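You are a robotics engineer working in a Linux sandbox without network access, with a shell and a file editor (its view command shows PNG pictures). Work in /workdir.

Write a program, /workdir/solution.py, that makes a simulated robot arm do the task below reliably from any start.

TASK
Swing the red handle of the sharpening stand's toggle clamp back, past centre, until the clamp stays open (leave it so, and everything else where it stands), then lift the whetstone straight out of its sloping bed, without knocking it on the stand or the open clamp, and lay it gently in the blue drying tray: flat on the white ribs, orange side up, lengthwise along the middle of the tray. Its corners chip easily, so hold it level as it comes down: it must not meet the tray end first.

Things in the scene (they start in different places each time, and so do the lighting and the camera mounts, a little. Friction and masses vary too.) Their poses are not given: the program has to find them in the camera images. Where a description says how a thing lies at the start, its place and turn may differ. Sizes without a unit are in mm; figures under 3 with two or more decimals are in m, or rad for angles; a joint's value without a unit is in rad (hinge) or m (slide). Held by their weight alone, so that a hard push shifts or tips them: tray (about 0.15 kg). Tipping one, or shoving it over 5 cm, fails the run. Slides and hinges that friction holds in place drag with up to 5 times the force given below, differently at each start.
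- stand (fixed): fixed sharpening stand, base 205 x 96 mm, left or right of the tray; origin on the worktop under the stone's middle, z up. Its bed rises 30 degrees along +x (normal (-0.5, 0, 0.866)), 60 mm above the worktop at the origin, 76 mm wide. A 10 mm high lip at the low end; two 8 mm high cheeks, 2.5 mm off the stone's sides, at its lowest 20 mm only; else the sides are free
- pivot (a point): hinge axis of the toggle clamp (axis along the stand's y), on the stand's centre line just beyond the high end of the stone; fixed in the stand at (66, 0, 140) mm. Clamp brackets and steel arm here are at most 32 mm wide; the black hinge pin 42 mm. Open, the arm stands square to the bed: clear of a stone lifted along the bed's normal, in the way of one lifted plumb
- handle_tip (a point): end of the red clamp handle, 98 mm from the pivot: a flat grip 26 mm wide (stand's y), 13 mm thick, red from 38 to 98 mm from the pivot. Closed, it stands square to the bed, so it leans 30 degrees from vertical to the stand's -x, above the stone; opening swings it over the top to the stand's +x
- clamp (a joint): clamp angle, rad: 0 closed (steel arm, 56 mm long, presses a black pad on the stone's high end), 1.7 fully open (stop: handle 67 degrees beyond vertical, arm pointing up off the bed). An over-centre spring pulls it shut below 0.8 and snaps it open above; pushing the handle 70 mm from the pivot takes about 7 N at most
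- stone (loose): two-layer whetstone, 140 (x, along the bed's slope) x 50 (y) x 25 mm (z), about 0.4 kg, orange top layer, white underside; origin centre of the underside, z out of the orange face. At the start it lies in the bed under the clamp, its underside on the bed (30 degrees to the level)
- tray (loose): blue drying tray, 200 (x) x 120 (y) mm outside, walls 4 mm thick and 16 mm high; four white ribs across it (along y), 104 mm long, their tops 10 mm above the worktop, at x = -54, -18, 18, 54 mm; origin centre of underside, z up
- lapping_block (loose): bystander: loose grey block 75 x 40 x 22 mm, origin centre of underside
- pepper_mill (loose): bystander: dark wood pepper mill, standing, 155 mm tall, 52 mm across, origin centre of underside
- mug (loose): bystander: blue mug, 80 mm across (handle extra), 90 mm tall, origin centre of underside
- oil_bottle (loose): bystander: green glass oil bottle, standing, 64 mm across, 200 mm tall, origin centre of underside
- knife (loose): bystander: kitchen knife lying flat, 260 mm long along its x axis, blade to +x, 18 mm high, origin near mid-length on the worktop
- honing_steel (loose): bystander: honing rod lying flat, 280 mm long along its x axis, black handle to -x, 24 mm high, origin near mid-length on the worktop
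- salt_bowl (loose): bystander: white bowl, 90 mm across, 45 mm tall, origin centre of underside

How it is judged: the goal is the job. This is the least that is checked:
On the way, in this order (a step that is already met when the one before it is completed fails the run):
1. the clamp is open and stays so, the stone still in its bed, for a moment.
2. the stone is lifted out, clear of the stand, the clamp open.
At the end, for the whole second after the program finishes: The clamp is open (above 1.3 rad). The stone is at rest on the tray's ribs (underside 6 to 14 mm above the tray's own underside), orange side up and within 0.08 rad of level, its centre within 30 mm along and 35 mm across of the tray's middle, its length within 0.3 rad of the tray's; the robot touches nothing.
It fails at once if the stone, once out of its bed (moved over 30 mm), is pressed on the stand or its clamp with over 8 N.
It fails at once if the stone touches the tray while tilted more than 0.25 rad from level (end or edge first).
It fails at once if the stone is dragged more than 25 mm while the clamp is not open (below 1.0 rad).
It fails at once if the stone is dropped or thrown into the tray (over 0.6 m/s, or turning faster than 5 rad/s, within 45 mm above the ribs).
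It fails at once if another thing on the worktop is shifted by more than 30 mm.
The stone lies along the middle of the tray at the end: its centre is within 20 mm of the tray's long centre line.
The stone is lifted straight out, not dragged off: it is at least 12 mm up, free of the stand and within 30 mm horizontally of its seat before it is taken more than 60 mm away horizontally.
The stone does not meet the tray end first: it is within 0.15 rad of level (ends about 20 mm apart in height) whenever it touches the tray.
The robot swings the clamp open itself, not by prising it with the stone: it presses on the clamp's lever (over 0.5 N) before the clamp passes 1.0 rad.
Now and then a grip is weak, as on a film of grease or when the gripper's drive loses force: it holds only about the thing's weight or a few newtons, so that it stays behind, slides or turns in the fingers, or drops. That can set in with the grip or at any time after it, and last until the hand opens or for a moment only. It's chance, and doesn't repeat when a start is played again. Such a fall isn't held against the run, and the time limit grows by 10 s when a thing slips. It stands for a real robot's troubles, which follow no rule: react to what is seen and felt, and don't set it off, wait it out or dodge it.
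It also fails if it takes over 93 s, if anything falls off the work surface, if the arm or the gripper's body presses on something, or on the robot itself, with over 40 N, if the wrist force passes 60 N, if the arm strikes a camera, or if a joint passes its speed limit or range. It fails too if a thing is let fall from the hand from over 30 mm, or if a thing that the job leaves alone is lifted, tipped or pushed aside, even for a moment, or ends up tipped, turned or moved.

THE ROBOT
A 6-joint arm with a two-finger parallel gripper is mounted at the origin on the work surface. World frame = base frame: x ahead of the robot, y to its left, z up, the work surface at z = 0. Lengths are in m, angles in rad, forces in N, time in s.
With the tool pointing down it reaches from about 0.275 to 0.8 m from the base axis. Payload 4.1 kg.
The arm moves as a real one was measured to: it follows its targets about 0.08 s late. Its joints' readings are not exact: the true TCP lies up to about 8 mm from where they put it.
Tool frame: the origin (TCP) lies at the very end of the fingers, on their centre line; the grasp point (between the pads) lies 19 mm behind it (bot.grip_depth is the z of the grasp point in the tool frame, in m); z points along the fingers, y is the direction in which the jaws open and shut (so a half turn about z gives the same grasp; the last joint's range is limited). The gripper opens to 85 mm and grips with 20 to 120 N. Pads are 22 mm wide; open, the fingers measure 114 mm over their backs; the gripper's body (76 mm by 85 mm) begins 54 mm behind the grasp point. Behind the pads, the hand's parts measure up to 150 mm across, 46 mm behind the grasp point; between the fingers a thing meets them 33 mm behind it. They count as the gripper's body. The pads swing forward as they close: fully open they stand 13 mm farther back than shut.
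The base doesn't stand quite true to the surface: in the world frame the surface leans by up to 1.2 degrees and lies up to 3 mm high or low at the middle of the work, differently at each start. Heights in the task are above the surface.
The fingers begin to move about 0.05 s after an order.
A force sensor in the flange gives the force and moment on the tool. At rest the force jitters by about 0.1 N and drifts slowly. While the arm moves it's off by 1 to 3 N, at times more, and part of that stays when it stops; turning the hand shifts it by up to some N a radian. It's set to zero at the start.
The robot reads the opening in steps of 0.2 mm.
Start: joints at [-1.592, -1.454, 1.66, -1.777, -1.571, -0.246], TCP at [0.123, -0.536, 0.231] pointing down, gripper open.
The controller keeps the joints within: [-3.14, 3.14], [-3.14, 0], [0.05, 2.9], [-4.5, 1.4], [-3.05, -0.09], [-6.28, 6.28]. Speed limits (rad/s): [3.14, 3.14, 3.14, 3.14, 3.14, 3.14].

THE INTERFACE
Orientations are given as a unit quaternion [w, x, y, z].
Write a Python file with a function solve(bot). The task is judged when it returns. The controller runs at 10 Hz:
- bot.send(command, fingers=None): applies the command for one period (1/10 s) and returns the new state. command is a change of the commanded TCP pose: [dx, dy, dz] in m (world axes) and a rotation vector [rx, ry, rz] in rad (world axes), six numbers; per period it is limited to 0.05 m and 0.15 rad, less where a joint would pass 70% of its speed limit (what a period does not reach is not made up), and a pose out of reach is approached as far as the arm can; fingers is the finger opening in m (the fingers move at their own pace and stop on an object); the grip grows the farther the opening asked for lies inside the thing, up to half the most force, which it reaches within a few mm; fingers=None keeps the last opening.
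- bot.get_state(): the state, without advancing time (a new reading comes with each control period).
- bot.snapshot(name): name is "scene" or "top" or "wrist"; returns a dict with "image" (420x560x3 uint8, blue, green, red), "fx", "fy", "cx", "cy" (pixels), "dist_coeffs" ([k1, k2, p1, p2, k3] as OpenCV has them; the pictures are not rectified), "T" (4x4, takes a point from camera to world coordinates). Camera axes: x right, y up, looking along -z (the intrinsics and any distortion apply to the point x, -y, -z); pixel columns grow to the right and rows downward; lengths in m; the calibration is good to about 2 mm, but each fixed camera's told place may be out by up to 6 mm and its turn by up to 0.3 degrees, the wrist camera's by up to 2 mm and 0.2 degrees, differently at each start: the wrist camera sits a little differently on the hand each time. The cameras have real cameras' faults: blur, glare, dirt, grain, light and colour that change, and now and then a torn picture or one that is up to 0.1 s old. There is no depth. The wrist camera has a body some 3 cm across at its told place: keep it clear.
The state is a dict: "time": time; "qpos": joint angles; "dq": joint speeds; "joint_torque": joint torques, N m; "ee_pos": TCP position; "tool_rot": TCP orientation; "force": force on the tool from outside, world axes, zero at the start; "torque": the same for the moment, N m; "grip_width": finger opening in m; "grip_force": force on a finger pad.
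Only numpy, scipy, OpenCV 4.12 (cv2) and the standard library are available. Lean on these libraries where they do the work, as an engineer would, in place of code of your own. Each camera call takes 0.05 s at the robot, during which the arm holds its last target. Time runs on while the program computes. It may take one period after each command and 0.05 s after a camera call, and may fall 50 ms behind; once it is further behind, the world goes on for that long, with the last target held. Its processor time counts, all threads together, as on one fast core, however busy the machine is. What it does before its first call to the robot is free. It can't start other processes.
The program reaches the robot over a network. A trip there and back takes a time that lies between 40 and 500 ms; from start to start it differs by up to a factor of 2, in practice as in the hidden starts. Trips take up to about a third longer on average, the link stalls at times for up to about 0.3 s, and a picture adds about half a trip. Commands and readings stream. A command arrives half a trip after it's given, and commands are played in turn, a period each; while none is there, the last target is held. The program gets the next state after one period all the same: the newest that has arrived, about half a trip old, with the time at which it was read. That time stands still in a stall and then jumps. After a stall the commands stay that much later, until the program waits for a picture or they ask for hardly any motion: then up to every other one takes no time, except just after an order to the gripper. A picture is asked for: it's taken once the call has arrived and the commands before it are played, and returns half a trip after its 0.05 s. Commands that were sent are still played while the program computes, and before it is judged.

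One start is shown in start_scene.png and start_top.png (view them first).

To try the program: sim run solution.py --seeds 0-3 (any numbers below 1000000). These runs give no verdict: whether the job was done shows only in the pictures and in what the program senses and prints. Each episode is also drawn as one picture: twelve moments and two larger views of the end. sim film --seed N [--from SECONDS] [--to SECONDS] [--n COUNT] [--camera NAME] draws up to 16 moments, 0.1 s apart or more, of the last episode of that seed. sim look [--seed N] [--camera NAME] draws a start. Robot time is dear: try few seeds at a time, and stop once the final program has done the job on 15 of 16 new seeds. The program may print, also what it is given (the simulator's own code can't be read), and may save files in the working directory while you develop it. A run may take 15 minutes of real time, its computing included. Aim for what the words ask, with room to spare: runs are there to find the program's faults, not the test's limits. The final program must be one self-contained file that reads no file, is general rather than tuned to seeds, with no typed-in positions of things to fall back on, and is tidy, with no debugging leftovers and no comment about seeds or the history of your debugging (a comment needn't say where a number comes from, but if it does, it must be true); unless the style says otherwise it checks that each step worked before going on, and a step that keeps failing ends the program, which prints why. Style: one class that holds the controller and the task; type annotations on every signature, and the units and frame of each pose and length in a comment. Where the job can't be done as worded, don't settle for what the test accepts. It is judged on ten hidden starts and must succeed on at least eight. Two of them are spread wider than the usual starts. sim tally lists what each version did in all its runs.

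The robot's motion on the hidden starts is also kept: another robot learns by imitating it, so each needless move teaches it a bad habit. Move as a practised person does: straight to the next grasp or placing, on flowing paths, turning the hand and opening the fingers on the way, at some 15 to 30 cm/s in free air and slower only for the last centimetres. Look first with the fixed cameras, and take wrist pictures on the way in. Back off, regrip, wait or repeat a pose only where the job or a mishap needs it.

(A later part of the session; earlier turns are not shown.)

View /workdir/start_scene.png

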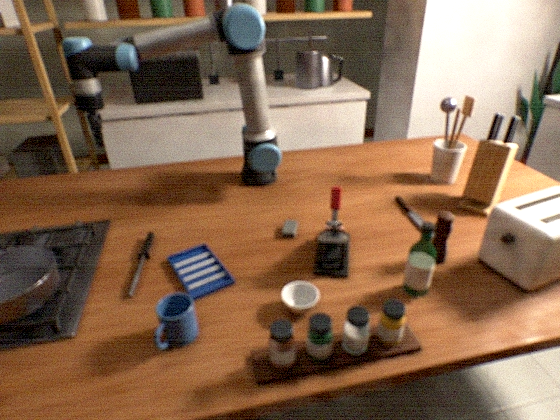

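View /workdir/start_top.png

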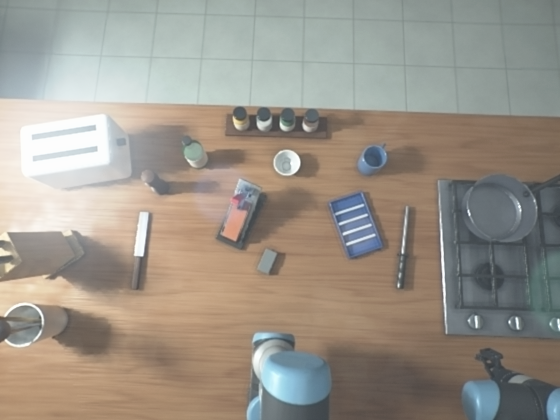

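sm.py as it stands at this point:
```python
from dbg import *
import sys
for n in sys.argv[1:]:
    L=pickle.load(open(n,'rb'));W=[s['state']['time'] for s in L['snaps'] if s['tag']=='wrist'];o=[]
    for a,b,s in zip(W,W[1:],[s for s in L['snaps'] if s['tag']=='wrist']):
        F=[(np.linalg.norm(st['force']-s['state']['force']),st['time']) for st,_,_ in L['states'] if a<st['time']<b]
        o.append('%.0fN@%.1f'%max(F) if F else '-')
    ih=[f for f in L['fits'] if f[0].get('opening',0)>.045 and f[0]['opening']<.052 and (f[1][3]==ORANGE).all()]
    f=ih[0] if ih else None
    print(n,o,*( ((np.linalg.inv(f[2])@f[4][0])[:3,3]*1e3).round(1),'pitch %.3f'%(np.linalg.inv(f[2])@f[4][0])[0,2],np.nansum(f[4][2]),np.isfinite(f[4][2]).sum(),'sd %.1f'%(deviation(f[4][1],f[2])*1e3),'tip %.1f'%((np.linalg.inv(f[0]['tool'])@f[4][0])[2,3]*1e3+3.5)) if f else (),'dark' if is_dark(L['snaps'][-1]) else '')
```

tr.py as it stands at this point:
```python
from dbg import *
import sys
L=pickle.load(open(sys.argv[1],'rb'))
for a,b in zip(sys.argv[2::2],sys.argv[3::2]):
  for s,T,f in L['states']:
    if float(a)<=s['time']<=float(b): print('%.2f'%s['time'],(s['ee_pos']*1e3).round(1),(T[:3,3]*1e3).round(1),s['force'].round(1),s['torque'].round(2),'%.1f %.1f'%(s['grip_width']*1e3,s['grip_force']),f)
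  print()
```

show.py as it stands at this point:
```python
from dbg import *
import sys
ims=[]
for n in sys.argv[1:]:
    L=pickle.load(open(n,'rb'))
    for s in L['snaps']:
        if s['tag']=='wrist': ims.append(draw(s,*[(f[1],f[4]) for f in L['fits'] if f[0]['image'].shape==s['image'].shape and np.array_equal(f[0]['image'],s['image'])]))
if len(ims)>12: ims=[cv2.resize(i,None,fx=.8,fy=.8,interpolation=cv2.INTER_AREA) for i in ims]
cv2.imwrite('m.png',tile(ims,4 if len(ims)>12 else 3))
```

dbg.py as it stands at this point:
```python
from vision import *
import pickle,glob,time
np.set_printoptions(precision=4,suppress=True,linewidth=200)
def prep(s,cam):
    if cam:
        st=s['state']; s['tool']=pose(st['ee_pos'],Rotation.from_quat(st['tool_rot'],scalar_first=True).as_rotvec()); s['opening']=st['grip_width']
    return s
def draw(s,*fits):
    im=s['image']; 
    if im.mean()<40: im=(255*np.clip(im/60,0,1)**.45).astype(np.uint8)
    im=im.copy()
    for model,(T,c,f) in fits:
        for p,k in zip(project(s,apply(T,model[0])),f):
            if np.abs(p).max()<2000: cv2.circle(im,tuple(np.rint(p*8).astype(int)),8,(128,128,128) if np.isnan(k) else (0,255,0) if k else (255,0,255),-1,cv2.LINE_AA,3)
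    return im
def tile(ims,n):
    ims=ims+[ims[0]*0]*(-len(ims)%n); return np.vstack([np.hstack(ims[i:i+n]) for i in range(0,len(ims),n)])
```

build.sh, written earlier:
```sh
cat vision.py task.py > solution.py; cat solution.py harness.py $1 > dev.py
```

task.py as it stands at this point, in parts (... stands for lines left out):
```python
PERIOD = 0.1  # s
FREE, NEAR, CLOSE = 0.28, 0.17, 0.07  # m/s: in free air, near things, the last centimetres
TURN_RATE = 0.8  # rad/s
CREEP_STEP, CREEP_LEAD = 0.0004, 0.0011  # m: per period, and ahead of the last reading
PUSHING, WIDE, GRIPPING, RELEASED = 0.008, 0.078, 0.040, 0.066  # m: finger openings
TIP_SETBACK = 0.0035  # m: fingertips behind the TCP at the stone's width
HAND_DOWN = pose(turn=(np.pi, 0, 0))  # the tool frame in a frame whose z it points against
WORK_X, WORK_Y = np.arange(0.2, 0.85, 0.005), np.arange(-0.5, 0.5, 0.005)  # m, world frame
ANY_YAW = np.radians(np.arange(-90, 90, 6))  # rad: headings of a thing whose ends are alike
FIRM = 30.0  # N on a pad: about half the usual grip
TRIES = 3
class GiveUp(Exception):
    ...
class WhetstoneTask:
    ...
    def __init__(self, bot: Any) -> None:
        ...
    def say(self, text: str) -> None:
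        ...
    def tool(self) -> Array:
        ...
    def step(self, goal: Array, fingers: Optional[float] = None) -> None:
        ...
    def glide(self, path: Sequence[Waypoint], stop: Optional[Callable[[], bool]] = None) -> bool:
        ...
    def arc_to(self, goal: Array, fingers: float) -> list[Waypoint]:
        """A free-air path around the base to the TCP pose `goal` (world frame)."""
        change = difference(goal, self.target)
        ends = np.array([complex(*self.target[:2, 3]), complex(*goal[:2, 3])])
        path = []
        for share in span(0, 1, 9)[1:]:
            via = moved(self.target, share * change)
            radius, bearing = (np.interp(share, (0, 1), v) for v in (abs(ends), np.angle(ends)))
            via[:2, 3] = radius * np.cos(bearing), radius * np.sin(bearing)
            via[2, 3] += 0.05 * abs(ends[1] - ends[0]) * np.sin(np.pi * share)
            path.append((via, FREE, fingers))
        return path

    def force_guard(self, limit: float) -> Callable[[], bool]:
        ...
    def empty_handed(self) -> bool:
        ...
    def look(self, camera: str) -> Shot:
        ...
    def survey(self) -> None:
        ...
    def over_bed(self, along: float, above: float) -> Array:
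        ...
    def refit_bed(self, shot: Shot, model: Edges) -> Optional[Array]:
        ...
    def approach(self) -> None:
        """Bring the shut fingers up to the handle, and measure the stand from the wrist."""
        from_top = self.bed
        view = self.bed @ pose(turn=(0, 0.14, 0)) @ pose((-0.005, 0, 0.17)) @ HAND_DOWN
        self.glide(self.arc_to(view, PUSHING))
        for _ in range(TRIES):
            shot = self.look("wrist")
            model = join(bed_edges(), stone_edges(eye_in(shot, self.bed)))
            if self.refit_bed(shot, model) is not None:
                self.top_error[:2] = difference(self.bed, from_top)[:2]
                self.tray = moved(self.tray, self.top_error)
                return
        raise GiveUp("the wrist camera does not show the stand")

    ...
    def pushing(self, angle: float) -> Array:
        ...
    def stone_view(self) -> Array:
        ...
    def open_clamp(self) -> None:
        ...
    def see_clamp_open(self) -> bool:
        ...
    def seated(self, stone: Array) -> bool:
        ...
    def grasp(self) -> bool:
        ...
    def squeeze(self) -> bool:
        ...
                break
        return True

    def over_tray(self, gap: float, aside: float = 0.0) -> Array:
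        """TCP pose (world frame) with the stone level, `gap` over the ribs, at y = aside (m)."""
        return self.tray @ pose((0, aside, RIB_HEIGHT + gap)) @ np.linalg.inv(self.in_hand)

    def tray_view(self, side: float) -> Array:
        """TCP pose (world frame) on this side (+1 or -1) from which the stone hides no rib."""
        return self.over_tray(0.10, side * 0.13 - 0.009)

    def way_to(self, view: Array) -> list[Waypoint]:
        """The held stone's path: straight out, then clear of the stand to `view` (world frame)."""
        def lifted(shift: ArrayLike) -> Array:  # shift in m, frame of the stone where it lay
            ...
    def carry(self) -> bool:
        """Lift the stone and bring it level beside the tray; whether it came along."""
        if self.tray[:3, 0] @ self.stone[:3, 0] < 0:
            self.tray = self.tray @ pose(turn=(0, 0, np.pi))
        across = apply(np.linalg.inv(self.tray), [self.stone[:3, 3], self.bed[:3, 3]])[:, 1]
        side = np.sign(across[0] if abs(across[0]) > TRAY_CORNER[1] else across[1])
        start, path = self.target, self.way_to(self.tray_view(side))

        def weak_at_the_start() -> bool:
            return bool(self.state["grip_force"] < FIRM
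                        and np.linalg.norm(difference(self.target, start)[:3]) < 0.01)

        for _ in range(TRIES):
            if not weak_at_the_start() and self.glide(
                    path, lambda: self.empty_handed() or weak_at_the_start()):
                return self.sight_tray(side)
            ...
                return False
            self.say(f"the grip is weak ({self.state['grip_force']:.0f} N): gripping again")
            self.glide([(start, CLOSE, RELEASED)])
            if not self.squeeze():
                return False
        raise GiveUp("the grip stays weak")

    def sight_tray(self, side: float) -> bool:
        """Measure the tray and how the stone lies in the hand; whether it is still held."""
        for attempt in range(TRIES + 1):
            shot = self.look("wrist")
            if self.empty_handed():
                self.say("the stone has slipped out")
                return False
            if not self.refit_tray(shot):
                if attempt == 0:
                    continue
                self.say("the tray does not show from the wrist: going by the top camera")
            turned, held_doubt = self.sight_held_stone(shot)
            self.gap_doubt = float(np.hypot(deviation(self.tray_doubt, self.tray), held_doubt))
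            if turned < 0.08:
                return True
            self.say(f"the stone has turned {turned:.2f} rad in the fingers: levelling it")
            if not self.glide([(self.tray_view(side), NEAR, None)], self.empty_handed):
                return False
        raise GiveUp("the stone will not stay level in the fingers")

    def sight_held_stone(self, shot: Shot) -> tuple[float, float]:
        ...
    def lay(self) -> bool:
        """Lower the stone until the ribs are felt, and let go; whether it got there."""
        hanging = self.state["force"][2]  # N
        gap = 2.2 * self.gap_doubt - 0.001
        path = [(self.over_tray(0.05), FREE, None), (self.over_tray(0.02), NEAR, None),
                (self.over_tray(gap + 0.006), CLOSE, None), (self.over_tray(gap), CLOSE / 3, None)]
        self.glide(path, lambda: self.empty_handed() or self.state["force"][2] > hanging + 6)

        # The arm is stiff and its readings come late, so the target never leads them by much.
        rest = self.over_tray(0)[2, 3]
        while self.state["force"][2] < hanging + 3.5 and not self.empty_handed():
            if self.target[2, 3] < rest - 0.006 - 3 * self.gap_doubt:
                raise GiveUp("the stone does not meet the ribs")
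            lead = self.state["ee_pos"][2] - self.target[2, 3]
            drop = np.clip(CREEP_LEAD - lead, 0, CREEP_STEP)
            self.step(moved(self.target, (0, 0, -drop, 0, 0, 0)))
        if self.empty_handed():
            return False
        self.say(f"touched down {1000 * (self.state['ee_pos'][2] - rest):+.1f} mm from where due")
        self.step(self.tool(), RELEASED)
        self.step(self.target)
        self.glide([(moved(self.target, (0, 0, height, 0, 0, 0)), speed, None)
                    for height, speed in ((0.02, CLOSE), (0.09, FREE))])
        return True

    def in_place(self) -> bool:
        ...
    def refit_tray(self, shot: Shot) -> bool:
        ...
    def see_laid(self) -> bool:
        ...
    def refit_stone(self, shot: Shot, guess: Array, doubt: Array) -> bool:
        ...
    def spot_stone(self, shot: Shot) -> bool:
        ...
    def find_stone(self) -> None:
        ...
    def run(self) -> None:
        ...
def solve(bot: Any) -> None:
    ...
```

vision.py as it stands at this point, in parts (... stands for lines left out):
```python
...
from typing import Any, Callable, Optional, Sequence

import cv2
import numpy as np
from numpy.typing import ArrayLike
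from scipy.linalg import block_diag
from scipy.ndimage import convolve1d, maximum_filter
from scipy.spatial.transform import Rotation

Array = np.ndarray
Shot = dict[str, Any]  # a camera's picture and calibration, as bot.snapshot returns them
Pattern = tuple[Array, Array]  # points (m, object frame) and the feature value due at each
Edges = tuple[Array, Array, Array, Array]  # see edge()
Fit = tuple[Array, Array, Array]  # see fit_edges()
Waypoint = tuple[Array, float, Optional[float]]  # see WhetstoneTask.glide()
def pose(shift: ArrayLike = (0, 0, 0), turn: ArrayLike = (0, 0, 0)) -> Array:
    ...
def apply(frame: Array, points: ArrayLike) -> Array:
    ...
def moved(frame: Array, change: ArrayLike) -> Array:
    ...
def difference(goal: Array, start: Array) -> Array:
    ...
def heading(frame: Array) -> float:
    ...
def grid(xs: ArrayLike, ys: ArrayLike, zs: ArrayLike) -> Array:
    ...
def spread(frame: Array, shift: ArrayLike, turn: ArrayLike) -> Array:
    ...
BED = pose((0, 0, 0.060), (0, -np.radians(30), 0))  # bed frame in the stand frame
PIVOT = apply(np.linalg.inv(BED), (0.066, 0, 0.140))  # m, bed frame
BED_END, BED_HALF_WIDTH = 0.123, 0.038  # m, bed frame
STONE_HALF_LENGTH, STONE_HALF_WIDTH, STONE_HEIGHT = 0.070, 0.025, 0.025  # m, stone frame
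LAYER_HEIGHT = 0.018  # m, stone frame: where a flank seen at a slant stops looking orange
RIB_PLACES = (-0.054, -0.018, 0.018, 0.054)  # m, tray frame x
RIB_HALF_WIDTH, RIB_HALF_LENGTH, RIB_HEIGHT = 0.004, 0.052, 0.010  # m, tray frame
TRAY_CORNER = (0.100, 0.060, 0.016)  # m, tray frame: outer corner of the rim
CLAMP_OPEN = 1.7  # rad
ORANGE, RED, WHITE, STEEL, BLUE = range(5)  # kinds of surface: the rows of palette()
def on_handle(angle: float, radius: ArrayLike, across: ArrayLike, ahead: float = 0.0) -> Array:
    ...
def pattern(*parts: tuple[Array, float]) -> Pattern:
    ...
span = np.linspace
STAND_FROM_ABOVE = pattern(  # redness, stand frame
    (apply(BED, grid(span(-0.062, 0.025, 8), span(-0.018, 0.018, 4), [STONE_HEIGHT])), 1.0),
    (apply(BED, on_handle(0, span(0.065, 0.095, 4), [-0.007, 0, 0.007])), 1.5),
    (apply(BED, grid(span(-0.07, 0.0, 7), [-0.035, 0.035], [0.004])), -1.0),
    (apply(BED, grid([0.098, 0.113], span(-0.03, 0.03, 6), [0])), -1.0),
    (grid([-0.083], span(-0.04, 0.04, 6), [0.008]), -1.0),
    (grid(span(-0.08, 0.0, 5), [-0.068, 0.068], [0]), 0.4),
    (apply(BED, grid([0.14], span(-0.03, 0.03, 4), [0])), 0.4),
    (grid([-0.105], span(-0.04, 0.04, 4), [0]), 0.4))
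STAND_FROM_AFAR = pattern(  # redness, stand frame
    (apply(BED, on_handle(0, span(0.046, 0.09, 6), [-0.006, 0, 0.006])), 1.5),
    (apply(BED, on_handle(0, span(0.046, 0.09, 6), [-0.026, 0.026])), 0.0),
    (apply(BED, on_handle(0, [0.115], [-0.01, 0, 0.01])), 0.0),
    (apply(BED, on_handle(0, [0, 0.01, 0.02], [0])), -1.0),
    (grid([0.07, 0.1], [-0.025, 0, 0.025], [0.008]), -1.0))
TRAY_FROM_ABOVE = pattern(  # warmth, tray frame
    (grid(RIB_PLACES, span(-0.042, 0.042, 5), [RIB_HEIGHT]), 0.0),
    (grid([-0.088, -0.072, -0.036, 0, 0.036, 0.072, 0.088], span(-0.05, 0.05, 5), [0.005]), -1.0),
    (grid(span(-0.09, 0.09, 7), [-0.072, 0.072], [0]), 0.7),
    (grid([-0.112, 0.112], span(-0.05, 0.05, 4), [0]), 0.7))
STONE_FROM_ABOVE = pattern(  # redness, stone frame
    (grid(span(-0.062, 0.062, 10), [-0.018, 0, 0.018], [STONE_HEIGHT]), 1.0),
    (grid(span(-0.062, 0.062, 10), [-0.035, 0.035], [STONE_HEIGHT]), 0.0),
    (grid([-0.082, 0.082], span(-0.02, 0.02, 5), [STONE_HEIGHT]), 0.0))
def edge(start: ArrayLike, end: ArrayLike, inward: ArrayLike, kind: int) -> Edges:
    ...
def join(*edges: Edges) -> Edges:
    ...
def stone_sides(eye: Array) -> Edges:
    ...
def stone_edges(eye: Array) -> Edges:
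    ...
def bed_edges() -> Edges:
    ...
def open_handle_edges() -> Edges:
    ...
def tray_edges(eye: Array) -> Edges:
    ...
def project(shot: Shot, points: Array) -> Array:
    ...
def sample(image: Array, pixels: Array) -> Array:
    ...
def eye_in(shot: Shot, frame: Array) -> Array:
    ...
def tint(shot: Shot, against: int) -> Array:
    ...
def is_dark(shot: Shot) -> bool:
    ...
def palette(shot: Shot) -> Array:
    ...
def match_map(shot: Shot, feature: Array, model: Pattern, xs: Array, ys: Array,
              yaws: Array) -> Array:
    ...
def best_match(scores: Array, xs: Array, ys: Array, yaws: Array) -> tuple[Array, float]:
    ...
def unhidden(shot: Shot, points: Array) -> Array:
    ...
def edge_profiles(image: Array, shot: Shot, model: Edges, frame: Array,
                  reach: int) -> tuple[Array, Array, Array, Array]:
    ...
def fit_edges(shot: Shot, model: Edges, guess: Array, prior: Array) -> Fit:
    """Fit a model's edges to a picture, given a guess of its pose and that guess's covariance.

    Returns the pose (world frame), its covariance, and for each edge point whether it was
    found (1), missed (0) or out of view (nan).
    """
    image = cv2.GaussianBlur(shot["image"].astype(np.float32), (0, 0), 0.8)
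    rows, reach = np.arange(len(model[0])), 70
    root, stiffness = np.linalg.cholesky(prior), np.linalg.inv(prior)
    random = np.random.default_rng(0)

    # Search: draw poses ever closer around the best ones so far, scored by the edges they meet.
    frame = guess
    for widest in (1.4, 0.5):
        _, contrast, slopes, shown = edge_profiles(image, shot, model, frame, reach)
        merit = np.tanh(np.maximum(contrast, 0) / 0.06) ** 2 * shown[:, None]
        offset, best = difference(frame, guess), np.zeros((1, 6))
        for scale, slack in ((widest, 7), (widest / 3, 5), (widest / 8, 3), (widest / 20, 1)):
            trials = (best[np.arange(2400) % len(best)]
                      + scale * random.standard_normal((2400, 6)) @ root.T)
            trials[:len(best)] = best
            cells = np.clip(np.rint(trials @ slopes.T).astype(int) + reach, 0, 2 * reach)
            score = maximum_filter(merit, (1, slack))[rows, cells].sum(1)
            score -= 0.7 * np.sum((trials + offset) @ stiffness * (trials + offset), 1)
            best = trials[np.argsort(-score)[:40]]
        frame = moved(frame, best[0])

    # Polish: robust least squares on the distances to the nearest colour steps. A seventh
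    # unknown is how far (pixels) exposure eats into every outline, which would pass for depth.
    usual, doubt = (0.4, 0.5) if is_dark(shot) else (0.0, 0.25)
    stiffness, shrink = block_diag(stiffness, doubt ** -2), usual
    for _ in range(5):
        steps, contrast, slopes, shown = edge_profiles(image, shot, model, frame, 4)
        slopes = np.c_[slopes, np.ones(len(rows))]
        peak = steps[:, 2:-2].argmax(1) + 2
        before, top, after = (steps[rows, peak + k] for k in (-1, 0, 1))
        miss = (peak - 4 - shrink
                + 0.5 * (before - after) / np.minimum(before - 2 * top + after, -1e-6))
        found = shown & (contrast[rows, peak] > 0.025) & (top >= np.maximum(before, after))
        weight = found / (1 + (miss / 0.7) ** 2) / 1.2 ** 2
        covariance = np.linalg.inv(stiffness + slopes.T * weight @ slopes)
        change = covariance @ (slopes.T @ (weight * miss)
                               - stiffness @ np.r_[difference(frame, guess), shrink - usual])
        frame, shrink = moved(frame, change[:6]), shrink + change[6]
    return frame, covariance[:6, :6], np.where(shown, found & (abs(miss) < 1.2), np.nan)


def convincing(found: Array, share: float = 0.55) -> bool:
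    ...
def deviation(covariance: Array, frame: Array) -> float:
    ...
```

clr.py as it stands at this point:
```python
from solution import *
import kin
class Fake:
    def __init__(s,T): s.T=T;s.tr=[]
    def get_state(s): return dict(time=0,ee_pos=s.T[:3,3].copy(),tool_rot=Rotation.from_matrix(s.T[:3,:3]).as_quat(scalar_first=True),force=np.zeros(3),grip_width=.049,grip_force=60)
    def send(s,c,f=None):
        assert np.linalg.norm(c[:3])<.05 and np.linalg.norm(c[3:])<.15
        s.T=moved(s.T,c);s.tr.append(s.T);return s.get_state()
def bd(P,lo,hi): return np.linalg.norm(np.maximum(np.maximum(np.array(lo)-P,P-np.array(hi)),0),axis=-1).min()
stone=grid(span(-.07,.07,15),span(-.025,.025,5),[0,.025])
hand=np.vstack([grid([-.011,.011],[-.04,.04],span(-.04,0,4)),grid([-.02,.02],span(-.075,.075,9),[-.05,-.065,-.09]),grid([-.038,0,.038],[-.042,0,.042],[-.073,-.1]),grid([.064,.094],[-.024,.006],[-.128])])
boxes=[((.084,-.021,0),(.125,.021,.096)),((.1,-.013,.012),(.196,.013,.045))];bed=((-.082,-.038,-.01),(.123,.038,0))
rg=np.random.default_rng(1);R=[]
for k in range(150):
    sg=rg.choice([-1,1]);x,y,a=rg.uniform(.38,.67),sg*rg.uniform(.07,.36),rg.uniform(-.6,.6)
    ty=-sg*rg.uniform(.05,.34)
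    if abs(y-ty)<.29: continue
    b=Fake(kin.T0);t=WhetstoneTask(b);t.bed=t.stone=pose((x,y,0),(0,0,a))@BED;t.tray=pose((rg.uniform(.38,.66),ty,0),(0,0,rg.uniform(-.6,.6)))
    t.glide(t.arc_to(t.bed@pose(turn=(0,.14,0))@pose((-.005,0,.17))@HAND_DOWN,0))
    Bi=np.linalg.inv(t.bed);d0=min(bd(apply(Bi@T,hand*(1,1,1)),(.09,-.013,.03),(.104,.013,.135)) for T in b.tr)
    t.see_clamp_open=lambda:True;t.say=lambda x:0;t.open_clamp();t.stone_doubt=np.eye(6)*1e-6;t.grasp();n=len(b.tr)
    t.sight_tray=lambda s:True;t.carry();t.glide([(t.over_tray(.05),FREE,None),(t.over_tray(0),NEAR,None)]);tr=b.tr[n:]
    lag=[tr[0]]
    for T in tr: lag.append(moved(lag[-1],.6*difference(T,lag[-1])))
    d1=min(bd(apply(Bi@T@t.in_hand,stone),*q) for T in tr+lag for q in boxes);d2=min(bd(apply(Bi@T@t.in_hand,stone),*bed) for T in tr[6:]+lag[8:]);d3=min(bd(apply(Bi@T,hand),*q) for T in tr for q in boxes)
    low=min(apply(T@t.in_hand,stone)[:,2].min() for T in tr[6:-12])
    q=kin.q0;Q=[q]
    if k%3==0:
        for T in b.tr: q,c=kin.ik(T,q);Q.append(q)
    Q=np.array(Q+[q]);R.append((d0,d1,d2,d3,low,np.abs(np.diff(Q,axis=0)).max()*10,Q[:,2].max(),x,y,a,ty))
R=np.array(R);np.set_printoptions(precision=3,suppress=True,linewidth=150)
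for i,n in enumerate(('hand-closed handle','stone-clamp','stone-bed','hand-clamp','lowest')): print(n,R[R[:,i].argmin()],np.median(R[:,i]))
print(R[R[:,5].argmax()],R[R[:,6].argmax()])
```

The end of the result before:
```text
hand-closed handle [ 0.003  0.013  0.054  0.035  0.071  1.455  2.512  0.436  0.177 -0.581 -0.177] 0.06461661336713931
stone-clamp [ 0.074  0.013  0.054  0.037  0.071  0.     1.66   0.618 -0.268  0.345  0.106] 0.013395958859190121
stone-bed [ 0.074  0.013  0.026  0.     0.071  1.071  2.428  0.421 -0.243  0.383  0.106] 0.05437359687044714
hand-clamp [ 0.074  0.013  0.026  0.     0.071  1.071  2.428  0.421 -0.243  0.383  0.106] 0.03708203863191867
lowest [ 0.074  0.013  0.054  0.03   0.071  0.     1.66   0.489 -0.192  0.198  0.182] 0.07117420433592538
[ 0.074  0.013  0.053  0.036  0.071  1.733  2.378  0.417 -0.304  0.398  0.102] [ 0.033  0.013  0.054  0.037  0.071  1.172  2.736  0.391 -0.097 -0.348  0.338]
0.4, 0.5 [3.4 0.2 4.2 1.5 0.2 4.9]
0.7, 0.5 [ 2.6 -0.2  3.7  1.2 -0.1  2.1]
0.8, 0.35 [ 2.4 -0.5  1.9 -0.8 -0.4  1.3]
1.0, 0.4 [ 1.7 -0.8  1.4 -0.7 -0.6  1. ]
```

```bash
cd /workdir; sed -i 's/(0.4, 0.5) if is_dark/(0.8, 0.4) if is_dark/' vision.py; python3 - <<'E'
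s=open('task.py').read()
def rep(a,b):
    global s
    assert a in s,a
    s=s.replace(a,b)
rep('''        self.glide(self.arc_to(view, PUSHING))
''','''        over_handle = moved(view, (0, 0, 0.045, 0, 0, 0))
        self.glide(self.arc_to(over_handle, PUSHING) + [(view, NEAR, None)])
''')
rep("            via[2, 3] += 0.05 * abs(ends[1] - ends[0]) * np.sin(np.pi * share)\n","            via[2, 3] += 0.02 * abs(ends[1] - ends[0]) * np.sin(np.pi * share)\n")
a=s.index("    def tray_view");b=s.index("        def weak_at_the_start")
s=s[:a]+'''    def way_to_tray(self) -> list[Waypoint]:
        """The held stone's path: straight out, then clear of the stand to beside the tray."""
        def lifted(shift: ArrayLike) -> Array:  # shift in m, frame of the stone where it lay
            return self.stone @ pose(shift) @ np.linalg.inv(self.in_hand)

        # It ends on the near side of the tray, far enough out for the stone to hide no rib.
        across = apply(np.linalg.inv(self.tray), [self.stone[:3, 3], self.bed[:3, 3]])[:, 1]
        aside = 0.13 * np.sign(across[0] if abs(across[0]) > TRAY_CORNER[1] else across[1]) - 0.009
        view = self.over_tray(0.10, aside)
        path = [(lifted((0.001, 0, 0.015)), CLOSE, None), (lifted((0, 0, 0.055)), NEAR, None)]
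        if self.seated(self.stone):  # leave sideways, shy of the clamp, and only then turn level
            side = np.sign(apply(np.linalg.inv(self.bed), view[:3, 3])[1])
            leave = lifted((-0.01, side * 0.09, 0.07))
        else:
            leave = lifted((0, 0, 0.09))
        clamp = apply(self.bed, grid(span(0.08, 0.19, 6), [0], [0.03]))
        if cdist(span(leave[:2, 3], view[:2, 3], 20), clamp[:, :2]).min() < 0.11:  # go over it
            leave[2, 3], view[2, 3] = 0.22, 0.22
        return path + [(leave, FREE, None), (view, FREE, None)]

    def carry(self) -> bool:
        """Lift the stone and bring it level beside the tray; whether it came along."""
        if self.tray[:3, 0] @ self.stone[:3, 0] < 0:
            self.tray = self.tray @ pose(turn=(0, 0, np.pi))
        start, path = self.target, self.way_to_tray()

'''+s[b:]
rep("self.sight_tray(side)","self.sight_tray()")
rep("def sight_tray(self, side: float)","def sight_tray(self)")
rep('''            if not self.glide([(self.tray_view(side), NEAR, None)], self.empty_handed):
''','''            level = self.over_tray(0)
            level[:3, 3] = self.target[:3, 3]
            if not self.glide([(level, NEAR, None)], self.empty_handed):
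''')
rep('''        path = [(self.over_tray(0.05), FREE, None), (self.over_tray(0.02), NEAR, None),
''','''        middle = max(0.05, self.target[2, 3] - 0.075)
        path = [(self.over_tray(middle), FREE, None), (self.over_tray(0.02), NEAR, None),
''')
open('task.py','w').write(s)
s=open('vision.py').read()
rep("from scipy.spatial.transform","from scipy.spatial.distance import cdist\nfrom scipy.spatial.transform")
open('vision.py','w').write(s)
s=open('clr.py').read()
rep("t.glide(t.arc_to(t.bed@pose(turn=(0,.14,0))@pose((-.005,0,.17))@HAND_DOWN,0))","t.look=lambda c:{'T':np.eye(4)};t.refit_bed=lambda a,b:1;t.approach()")
rep("t.sight_tray=lambda s:True;t.carry();t.glide([(t.over_tray(.05)","t.sight_tray=lambda:True;t.carry();HI.append(t.target[2,3]>.2);t.glide([(t.over_tray(max(.05,t.target[2,3]-.075))")
rep("R=[]","R=[];HI=[]");rep("range(150)","range(400)");rep("k%3","k%10")
open('clr.py','w').write(s+"print(np.mean(HI))\n")
E
sh build.sh; python3 clr.py
```

```text
hand-closed handle [ 0.031  0.013  0.054  0.037  0.071  0.     1.66   0.436  0.177 -0.581 -0.177] 0.07363303714042065
stone-clamp [ 0.074  0.     0.066  0.037  0.085  0.     1.66   0.421 -0.243  0.383  0.106] 0.013395958859190094
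stone-bed [ 0.074  0.013  0.029  0.03   0.071  0.     1.66   0.56  -0.141  0.501  0.16 ] 0.05417174553643076
hand-clamp [ 0.074  0.013  0.047  0.015  0.071  1.034  2.282  0.503 -0.279  0.325  0.082] 0.037082038631918696
lowest [ 0.074  0.013  0.054  0.037  0.071  0.     1.66   0.543 -0.352  0.205  0.162] 0.07082470153071824
[ 0.037  0.013  0.054  0.037  0.071  1.602  2.421  0.561  0.215 -0.556 -0.292] [ 0.058  0.013  0.054  0.037  0.071  0.88   2.613  0.392 -0.229 -0.567  0.188]
0.01238390092879257
```

```bash
cd /workdir; sed -i 's/min() < 0.11:  # go over it/min() < 0.12:  # go over it/; s/leave\[2, 3\], view\[2, 3\] = 0.22, 0.22/leave[2, 3] = view[2, 3] = OVER_CLAMP/; s/        middle = max(0.05, self.target\[2, 3\] - 0.075)/        middle = 0.05 if self.target[2, 3] < OVER_CLAMP - 0.05 else OVER_CLAMP - 0.04/; s/^FIRM = /OVER_CLAMP = 0.245  # m, world frame: TCP height at which the stone clears the open clamp\nFIRM = /' task.py; sed -i 's/max(.05,t.target\[2,3\]-.075)/.05 if t.target[2,3]<.195 else .205/' clr.py; sh build.sh; python3 clr.py;  sim run dev.py --seeds 11,35,100-105 | grep -v drawn | tee out.txt; python3 sm.py $(grep -o 'data/.*pkl' out.txt)
```

```text
hand-closed handle [ 0.031  0.013  0.054  0.037  0.071  0.     1.66   0.436  0.177 -0.581 -0.177] 0.07363303714042065
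stone-clamp [ 0.033  0.     0.067  0.037  0.086  0.     1.66   0.402  0.212 -0.345 -0.088] 0.013395958859190094
stone-bed [ 0.047  0.013  0.052  0.037  0.071  0.     1.66   0.439  0.152 -0.223 -0.141] 0.05417174553643077
hand-clamp [ 0.041  0.013  0.054  0.024  0.071  0.     1.66   0.385  0.187 -0.167 -0.145] 0.037082038631918696
lowest [ 0.074  0.013  0.054  0.037  0.071  0.     1.66   0.543 -0.352  0.205  0.162] 0.07082470153071824
[ 0.037  0.013  0.054  0.037  0.071  1.602  2.421  0.561  0.215 -0.556 -0.292] [ 0.058  0.013  0.054  0.037  0.071  0.88   2.613  0.392 -0.229 -0.567  0.188]
0.030959752321981424
seed 11: ran (23.35 s, 0.58 s of it while the program computed)
  peaks (forces smoothed over 0.04 s; joint_speed as a share of its limit): {'wrist_N': 13.3, 'joint_speed': 0.33}
  printed:
      1.1 s  stand at [0.445 0.245] (match 0.90), tray at [ 0.445 -0.125] (match 0.96)
      9.9 s  the clamp is open
     19.9 s  touched down -4.5 mm from where due
     21.8 s  stone, from the tray's middle: +3 mm along, -2 mm across, 9 mm up, turned 0.00 rad, tilted 0.00 rad
     21.8 s  done
    data/r_216804533.pkl
seed 35: ran (20.87 s, 0.53 s of it while the program computed)
  peaks (forces smoothed over 0.04 s; joint_speed as a share of its limit): {'wrist_N': 14.5, 'joint_speed': 0.28}
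  printed:
      0.9 s  stand at [ 0.54  -0.315] (match 0.88), tray at [0.565 0.125] (match 0.96)
      8.1 s  the clamp is open
     17.5 s  touched down -3.8 mm from where due
     19.3 s  stone, from the tray's middle: -0 mm along, +1 mm across, 12 mm up, turned 0.00 rad, tilted 0.01 rad
     19.3 s  done
    data/r_216803970.pkl
seed 100: ran (21.54 s, 0.62 s of it while the program computed)
  peaks (forces smoothed over 0.04 s; joint_speed as a share of its limit): {'wrist_N': 12.16, 'joint_speed': 0.48}
  printed:
      0.9 s  stand at [0.41 0.31] (match 0.86), tray at [ 0.43  -0.095] (match 0.96)
      9.8 s  the clamp is open
     18.2 s  touched down -1.3 mm from where due
     19.9 s  stone, from the tray's middle: +1 mm along, -1 mm across, 10 mm up, turned 0.00 rad, tilted 0.00 rad
     19.9 s  done
    data/r_216809478.pkl
seed 101: ran (19.92 s, 0.72 s of it while the program computed)
  peaks (forces smoothed over 0.04 s; joint_speed as a share of its limit): {'wrist_N': 17.71, 'joint_speed': 0.35}
  printed:
      1.1 s  stand at [ 0.49  -0.145] (match 0.92), tray at [0.54  0.215] (match 0.95)
      8.1 s  the clamp is open
     16.4 s  touched down -1.1 mm from where due
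     18.3 s  stone, from the tray's middle: -2 mm along, +1 mm across, 10 mm up, turned 0.00 rad, tilted 0.00 rad
     18.3 s  done
    data/r_216803728.pkl
seed 102: ran (19.38 s, 0.56 s of it while the program computed)
  peaks (forces smoothed over 0.04 s; joint_speed as a share of its limit): {'wrist_N': 12.11, 'joint_speed': 0.3}
  printed:
      0.9 s  stand at [0.485 0.31 ] (match 0.90), tray at [ 0.525 -0.1  ] (match 0.95)
      9.6 s  the clamp is open
     16.1 s  touched down +3.1 mm from where due
     17.8 s  stone, from the tray's middle: +3 mm along, -2 mm across, 10 mm up, turned 0.00 rad, tilted 0.00 rad
     17.8 s  done
    data/r_216840232.pkl
seed 103: ran (19.39 s, 0.57 s of it while the program computed)
  peaks (forces smoothed over 0.04 s; joint_speed as a share of its limit): {'wrist_N': 14.27, 'joint_speed': 0.36}
  printed:
      0.8 s  stand at [ 0.56  -0.195] (match 0.91), tray at [0.52  0.215] (match 0.95)
      7.8 s  the clamp is open
     16.2 s  touched down -3.3 mm from where due
     17.9 s  stone, from the tray's middle: -1 mm along, +2 mm across, 11 mm up, turned 0.00 rad, tilted 0.01 rad
     17.9 s  done
    data/r_216839088.pkl
seed 104: ran (22.36 s, 0.49 s of it while the program computed)
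  peaks (forces smoothed over 0.04 s; joint_speed as a share of its limit): {'wrist_N': 12.34, 'joint_speed': 0.34}
  printed:
      1.2 s  stand at [0.54 0.21] (match 0.91), tray at [ 0.5   -0.185] (match 0.94)
      9.8 s  the clamp is open
     18.8 s  touched down -2.0 mm from where due
     20.7 s  stone, from the tray's middle: +2 mm along, -1 mm across, 10 mm up, turned 0.00 rad, tilted 0.00 rad
     20.7 s  done
    data/r_216843859.pkl
seed 105: ran (20.32 s, 0.61 s of it while the program computed)
  peaks (forces smoothed over 0.04 s; joint_speed as a share of its limit): {'wrist_N': 25.19, 'joint_speed': 0.36}
  printed:
      0.8 s  stand at [0.425 0.19 ] (match 0.90), tray at [ 0.405 -0.27 ] (match 0.95)
      8.8 s  the clamp is open
     17.1 s  touched down -2.2 mm from where due
     18.8 s  stone, from the tray's middle: +2 mm along, -1 mm across, 10 mm up, turned 0.00 rad, tilted 0.00 rad
     18.8 s  done
    data/r_216847509.pkl
8 run
data/r_216804533.pkl ['13N@8.0', '42N@12.2', '13N@20.3'] [-1.7 -0.7 -2.9] pitch -0.021 55.0 58 sd 0.7 tip 10.8 
data/r_216803970.pkl ['13N@6.2', '6N@10.3', '18N@17.9'] [-0.4 -2.2 -1.4] pitch -0.005 51.0 61 sd 0.8 tip 9.4 
data/r_216809478.pkl ['13N@7.8', '9N@12.3', '11N@18.5'] [ 1.6 -0.3 -0.4] pitch -0.003 53.0 59 sd 0.7 tip 8.3 
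data/r_216803728.pkl ['14N@6.1', '15N@10.3', '14N@16.9'] [-0.9 -2.1 -0.5] pitch -0.003 43.0 61 sd 0.7 tip 8.5 
data/r_216840232.pkl ['12N@7.7', '43N@11.7', '12N@16.3'] [ 0.3  1.5 -0.4] pitch -0.013 51.0 54 sd 0.9 tip 8.6 dark
data/r_216839088.pkl ['12N@5.6', '17N@10.0', '19N@16.5'] [-0.  -3.9 -2. ] pitch -0.013 54.0 62 sd 0.7 tip 10.0 
data/r_216843859.pkl ['12N@8.0', '9N@12.5', '12N@19.3'] [ 1.7 -0.  -0.3] pitch -0.006 53.0 60 sd 0.7 tip 8.3 
data/r_216847509.pkl ['13N@6.8', '29N@10.9', '15N@17.4'] [-0.  -1.5 -2.4] pitch -0.021 50.0 61 sd 0.7 tip 10.4
```

```bash
cd /workdir; python3 tr.py data/r_216840232.pkl 15 16.8; python3 show.py data/r_216840232.pkl data/r_216839088.pkl
cat > t8.py <<'E'
from dbg import *
import sys
def tool(st): return pose(st['ee_pos'],Rotation.from_quat(st['tool_rot'],scalar_first=True).as_rotvec())
R=[]
for n in sorted(glob.glob('data/r_21[6-9]*')):
    L=pickle.load(open(n,'rb'));F=L['fits']
    held=[f for f in F if .045<f[0].get('opening',0)<.052]
    ih=[f for f in held if (f[1][3]==ORANGE).all()];tr=[f for f in held if (f[1][3]==WHITE).any()]
    rel=[i for i,(s,T,f) in enumerate(L['states']) if f==.066]
    if not ih or not rel: continue
    C=tool(L['states'][rel[-1]-1][0]);f=ih[0];s=f[0];t=fit_edges(*tr[-1][:4]);o=[]
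    err=lambda st,ty=t[0]:(np.linalg.inv(ty)@C@np.linalg.inv(s['tool'])@st)[2,3]*1e3-10
    o+=[err(f[2]),err(fit_edges(*f[:4])[0])]
    for lo,sz,sp in((.016,.003,.02),(.016,.0015,.008),(-1,.0015,.008)):
        k=f[1][0][:,0]>lo;m=tuple(c[k] for c in f[1]);r=fit_edges(s,m,f[2],spread(f[2],(.003,.002,sz),(.004,sp,.004)));o.append(err(r[0]))
    sf=prep(L['snaps'][-1],1);t2=fit_edges(sf,tray_edges(eye_in(sf,t[0])),t[0],spread(t[0],.005,.012))
    print(n,int(is_dark(s)),np.round(o,1),'tray sd %.1f n %d'%(deviation(t[1],t[0])*1e3,np.nansum(t[2])),'final-side %.1f'%((t2[0]-t[0])[2,3]*1e3),'side',np.sign(eye_in(s,t[0])[1]));R.append([is_dark(s)]+o)
R=np.array(R)
for d in(0,1): print(d,R[R[:,0]==d,1:].mean(0),R[R[:,0]==d,1:].std(0))
E
python3 t8.py
```

View /workdir/m.png

```text
15.10 [518.5 -13.6 102.7] [517.3 -99.4  51.3] [ 0.4  2.5 -3.5] [0.24 0.03 0.01] 48.4 69.8 None
15.19 [518.3 -33.2  93.2] [ 517.1 -105.7   37.7] [ 1.1  0.3 -2.3] [0.07 0.02 0.01] 48.4 69.8 None
15.25 [518.2 -47.1  86.3] [ 517.  -107.1   26.5] [-0.3 -0.1 -3.6] [ 0.01 -0.01 -0.  ] 48.4 69.8 None
15.39 [517.7 -77.6  69.5] [ 517.  -107.    18.9] [-0.3 -2.6 -2.1] [-0.22 -0.01 -0.  ] 48.4 69.8 None
15.47 [517.4 -91.7  58.3] [ 516.9 -107.    14.4] [-0.3 -1.3 -3.9] [-0.11 -0.02  0.  ] 48.4 69.8 None
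15.59 [ 517.1 -103.2   42.4] [ 516.9 -107.    11.9] [ 1.  -1.1 -2.8] [-0.23 -0.04 -0.  ] 48.4 69.8 None
15.69 [ 516.8 -106.4   30.3] [ 516.9 -107.    10.4] [ 0.2  0.3 -3.7] [-0.1  -0.03 -0.  ] 48.4 69.8 None
15.80 [ 516.7 -106.9   20.8] [ 516.9 -107.     9.8] [ 0.5 -0.5 -3.9] [-0.04 -0.04 -0.  ] 48.4 69.8 None
15.89 [ 516.7 -106.9   15.9] [ 516.9 -106.9    9.7] [ 1.3  0.  -2.7] [-0.02 -0.04 -0.01] 48.4 69.8 None
15.97 [ 516.6 -106.8   13. ] [ 516.9 -106.9    9.7] [ 0.5 -0.1 -3.4] [-0.02 -0.04 -0.01] 48.4 69.8 None
16.09 [ 516.8 -106.9   10.8] [ 516.9 -106.9    9.7] [-0.5 -0.1  2.2] [ 0.13 -0.04  0.04] 48.4 70.5 None
16.19 [ 517.1 -107.    10.3] [ 516.8 -106.9   10.8] [-1.5  0.2  6.1] [ 0.21 -0.05  0.04] 48.4 70.9 0.066
16.26 [ 517.2 -107.    10.2] [ 516.8 -106.9   10.8] [-1.5  0.2  7.1] [ 0.28 -0.03  0.06] 48.4 71.0 None
16.34 [ 517.3 -107.1   10.1] [ 516.8 -106.9   11.4] [-1.9  0.2  7.7] [ 0.3  -0.03  0.05] 48.4 71.1 None
16.49 [ 517.3 -107.1   10.2] [ 516.8 -106.9   13.7] [-1.4  0.2  7.2] [ 0.27 -0.15  0.04] 48.4 71.0 None
16.57 [ 516.9 -106.9   10.4] [ 516.8 -106.9   18.6] [0.1 0.4 0.3] [-0.02  0.    0.  ] 57.9 0.0 None
16.70 [ 516.8 -106.9   10.8] [ 516.8 -106.9   27.6] [ 0.2 -0.   0.1] [-0.03 -0.01  0.  ] 66.1 0.0 None
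16.79 [ 516.8 -106.9   11.2] [ 516.8 -106.9   42.6] [ 0.6 -0.1 -0.2] [-0.03 -0.03  0.  ] 66.1 0.0 None

data/r_216295657.pkl 0 [-0.1 -1.3 -1.  -0.9 -1.2] tray sd 0.8 n 139 final-side -0.1 side -1.0
data/r_216303499.pkl 1 [-6.9 -3.  -2.4 -5.3 -4.9] tray sd 1.0 n 100 final-side -2.3 side -1.0
data/r_216319428.pkl 0 [ 0.3 -2.1 -1.6 -1.1 -1.1] tray sd 0.8 n 143 final-side 0.1 side 1.0
data/r_216412349.pkl 1 [-2.1 -1.2 -1.4 -1.6 -1.5] tray sd 1.1 n 105 final-side -1.7 side -1.0
data/r_216412737.pkl 1 [-4.4  0.4  0.5 -0.1 -0.2] tray sd 0.9 n 116 final-side -0.6 side -1.0
data/r_216415467.pkl 1 [-3.2 -1.2 -1.3 -1.5 -1.5] tray sd 0.9 n 129 final-side -2.4 side -1.0
data/r_216421907.pkl 1 [-3.1 -2.3 -2.  -2.2 -2.4] tray sd 2.0 n 33 final-side -1.4 side 1.0
data/r_216438663.pkl 0 [-0.7 -0.8 -0.3 -0.4 -0.6] tray sd 0.8 n 142 final-side 0.0 side 1.0
data/r_216443907.pkl 0 [-2.  -2.4 -2.  -1.9 -2.1] tray sd 0.8 n 137 final-side -1.4 side 1.0
data/r_216445812.pkl 0 [-1.8 -4.3 -4.1 -3.9 -4. ] tray sd 0.8 n 143 final-side -1.7 side 1.0
data/r_216451684.pkl 1 [-4.3  1.2  1.1  0.3  0.3] tray sd 1.0 n 118 final-side 0.0 side -1.0
data/r_216803728.pkl 0 [-0.6 -1.1 -1.1 -0.9 -1.1] tray sd 0.8 n 139 final-side -0.5 side -1.0
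data/r_216803970.pkl 0 [-2.4 -3.8 -3.6 -3.4 -3.5] tray sd 0.8 n 129 final-side -2.9 side -1.0
data/r_216804533.pkl 0 [-1.6 -4.5 -3.6 -3.1 -3.6] tray sd 0.8 n 143 final-side -1.7 side 1.0
data/r_216809478.pkl 0 [-0.9 -1.3 -0.9 -1.  -1.2] tray sd 0.8 n 143 final-side 0.0 side 1.0
data/r_216839088.pkl 0 [-1.2 -3.3 -3.  -2.5 -2.8] tray sd 0.8 n 133 final-side -1.4 side -1.0
data/r_216840232.pkl 1 [3.5 3.1 3.7 3.7 3.5] tray sd 1.0 n 142 final-side -0.7 side 1.0
data/r_216843859.pkl 0 [-1.7 -2.  -1.4 -1.6 -1.9] tray sd 0.8 n 144 final-side -0.9 side 1.0
data/r_216847509.pkl 0 [ 0.2 -2.2 -1.5 -1.1 -1.4] tray sd 0.8 n 143 final-side 0.0 side 1.0
0 [-1.0505 -2.4383 -2.0093 -1.8156 -2.0387] [0.8567 1.2141 1.1808 1.0935 1.1163]
1 [-2.9151 -0.4235 -0.2379 -0.9798 -0.9528] [2.979  1.9567 2.0093 2.5479 2.4012]
```

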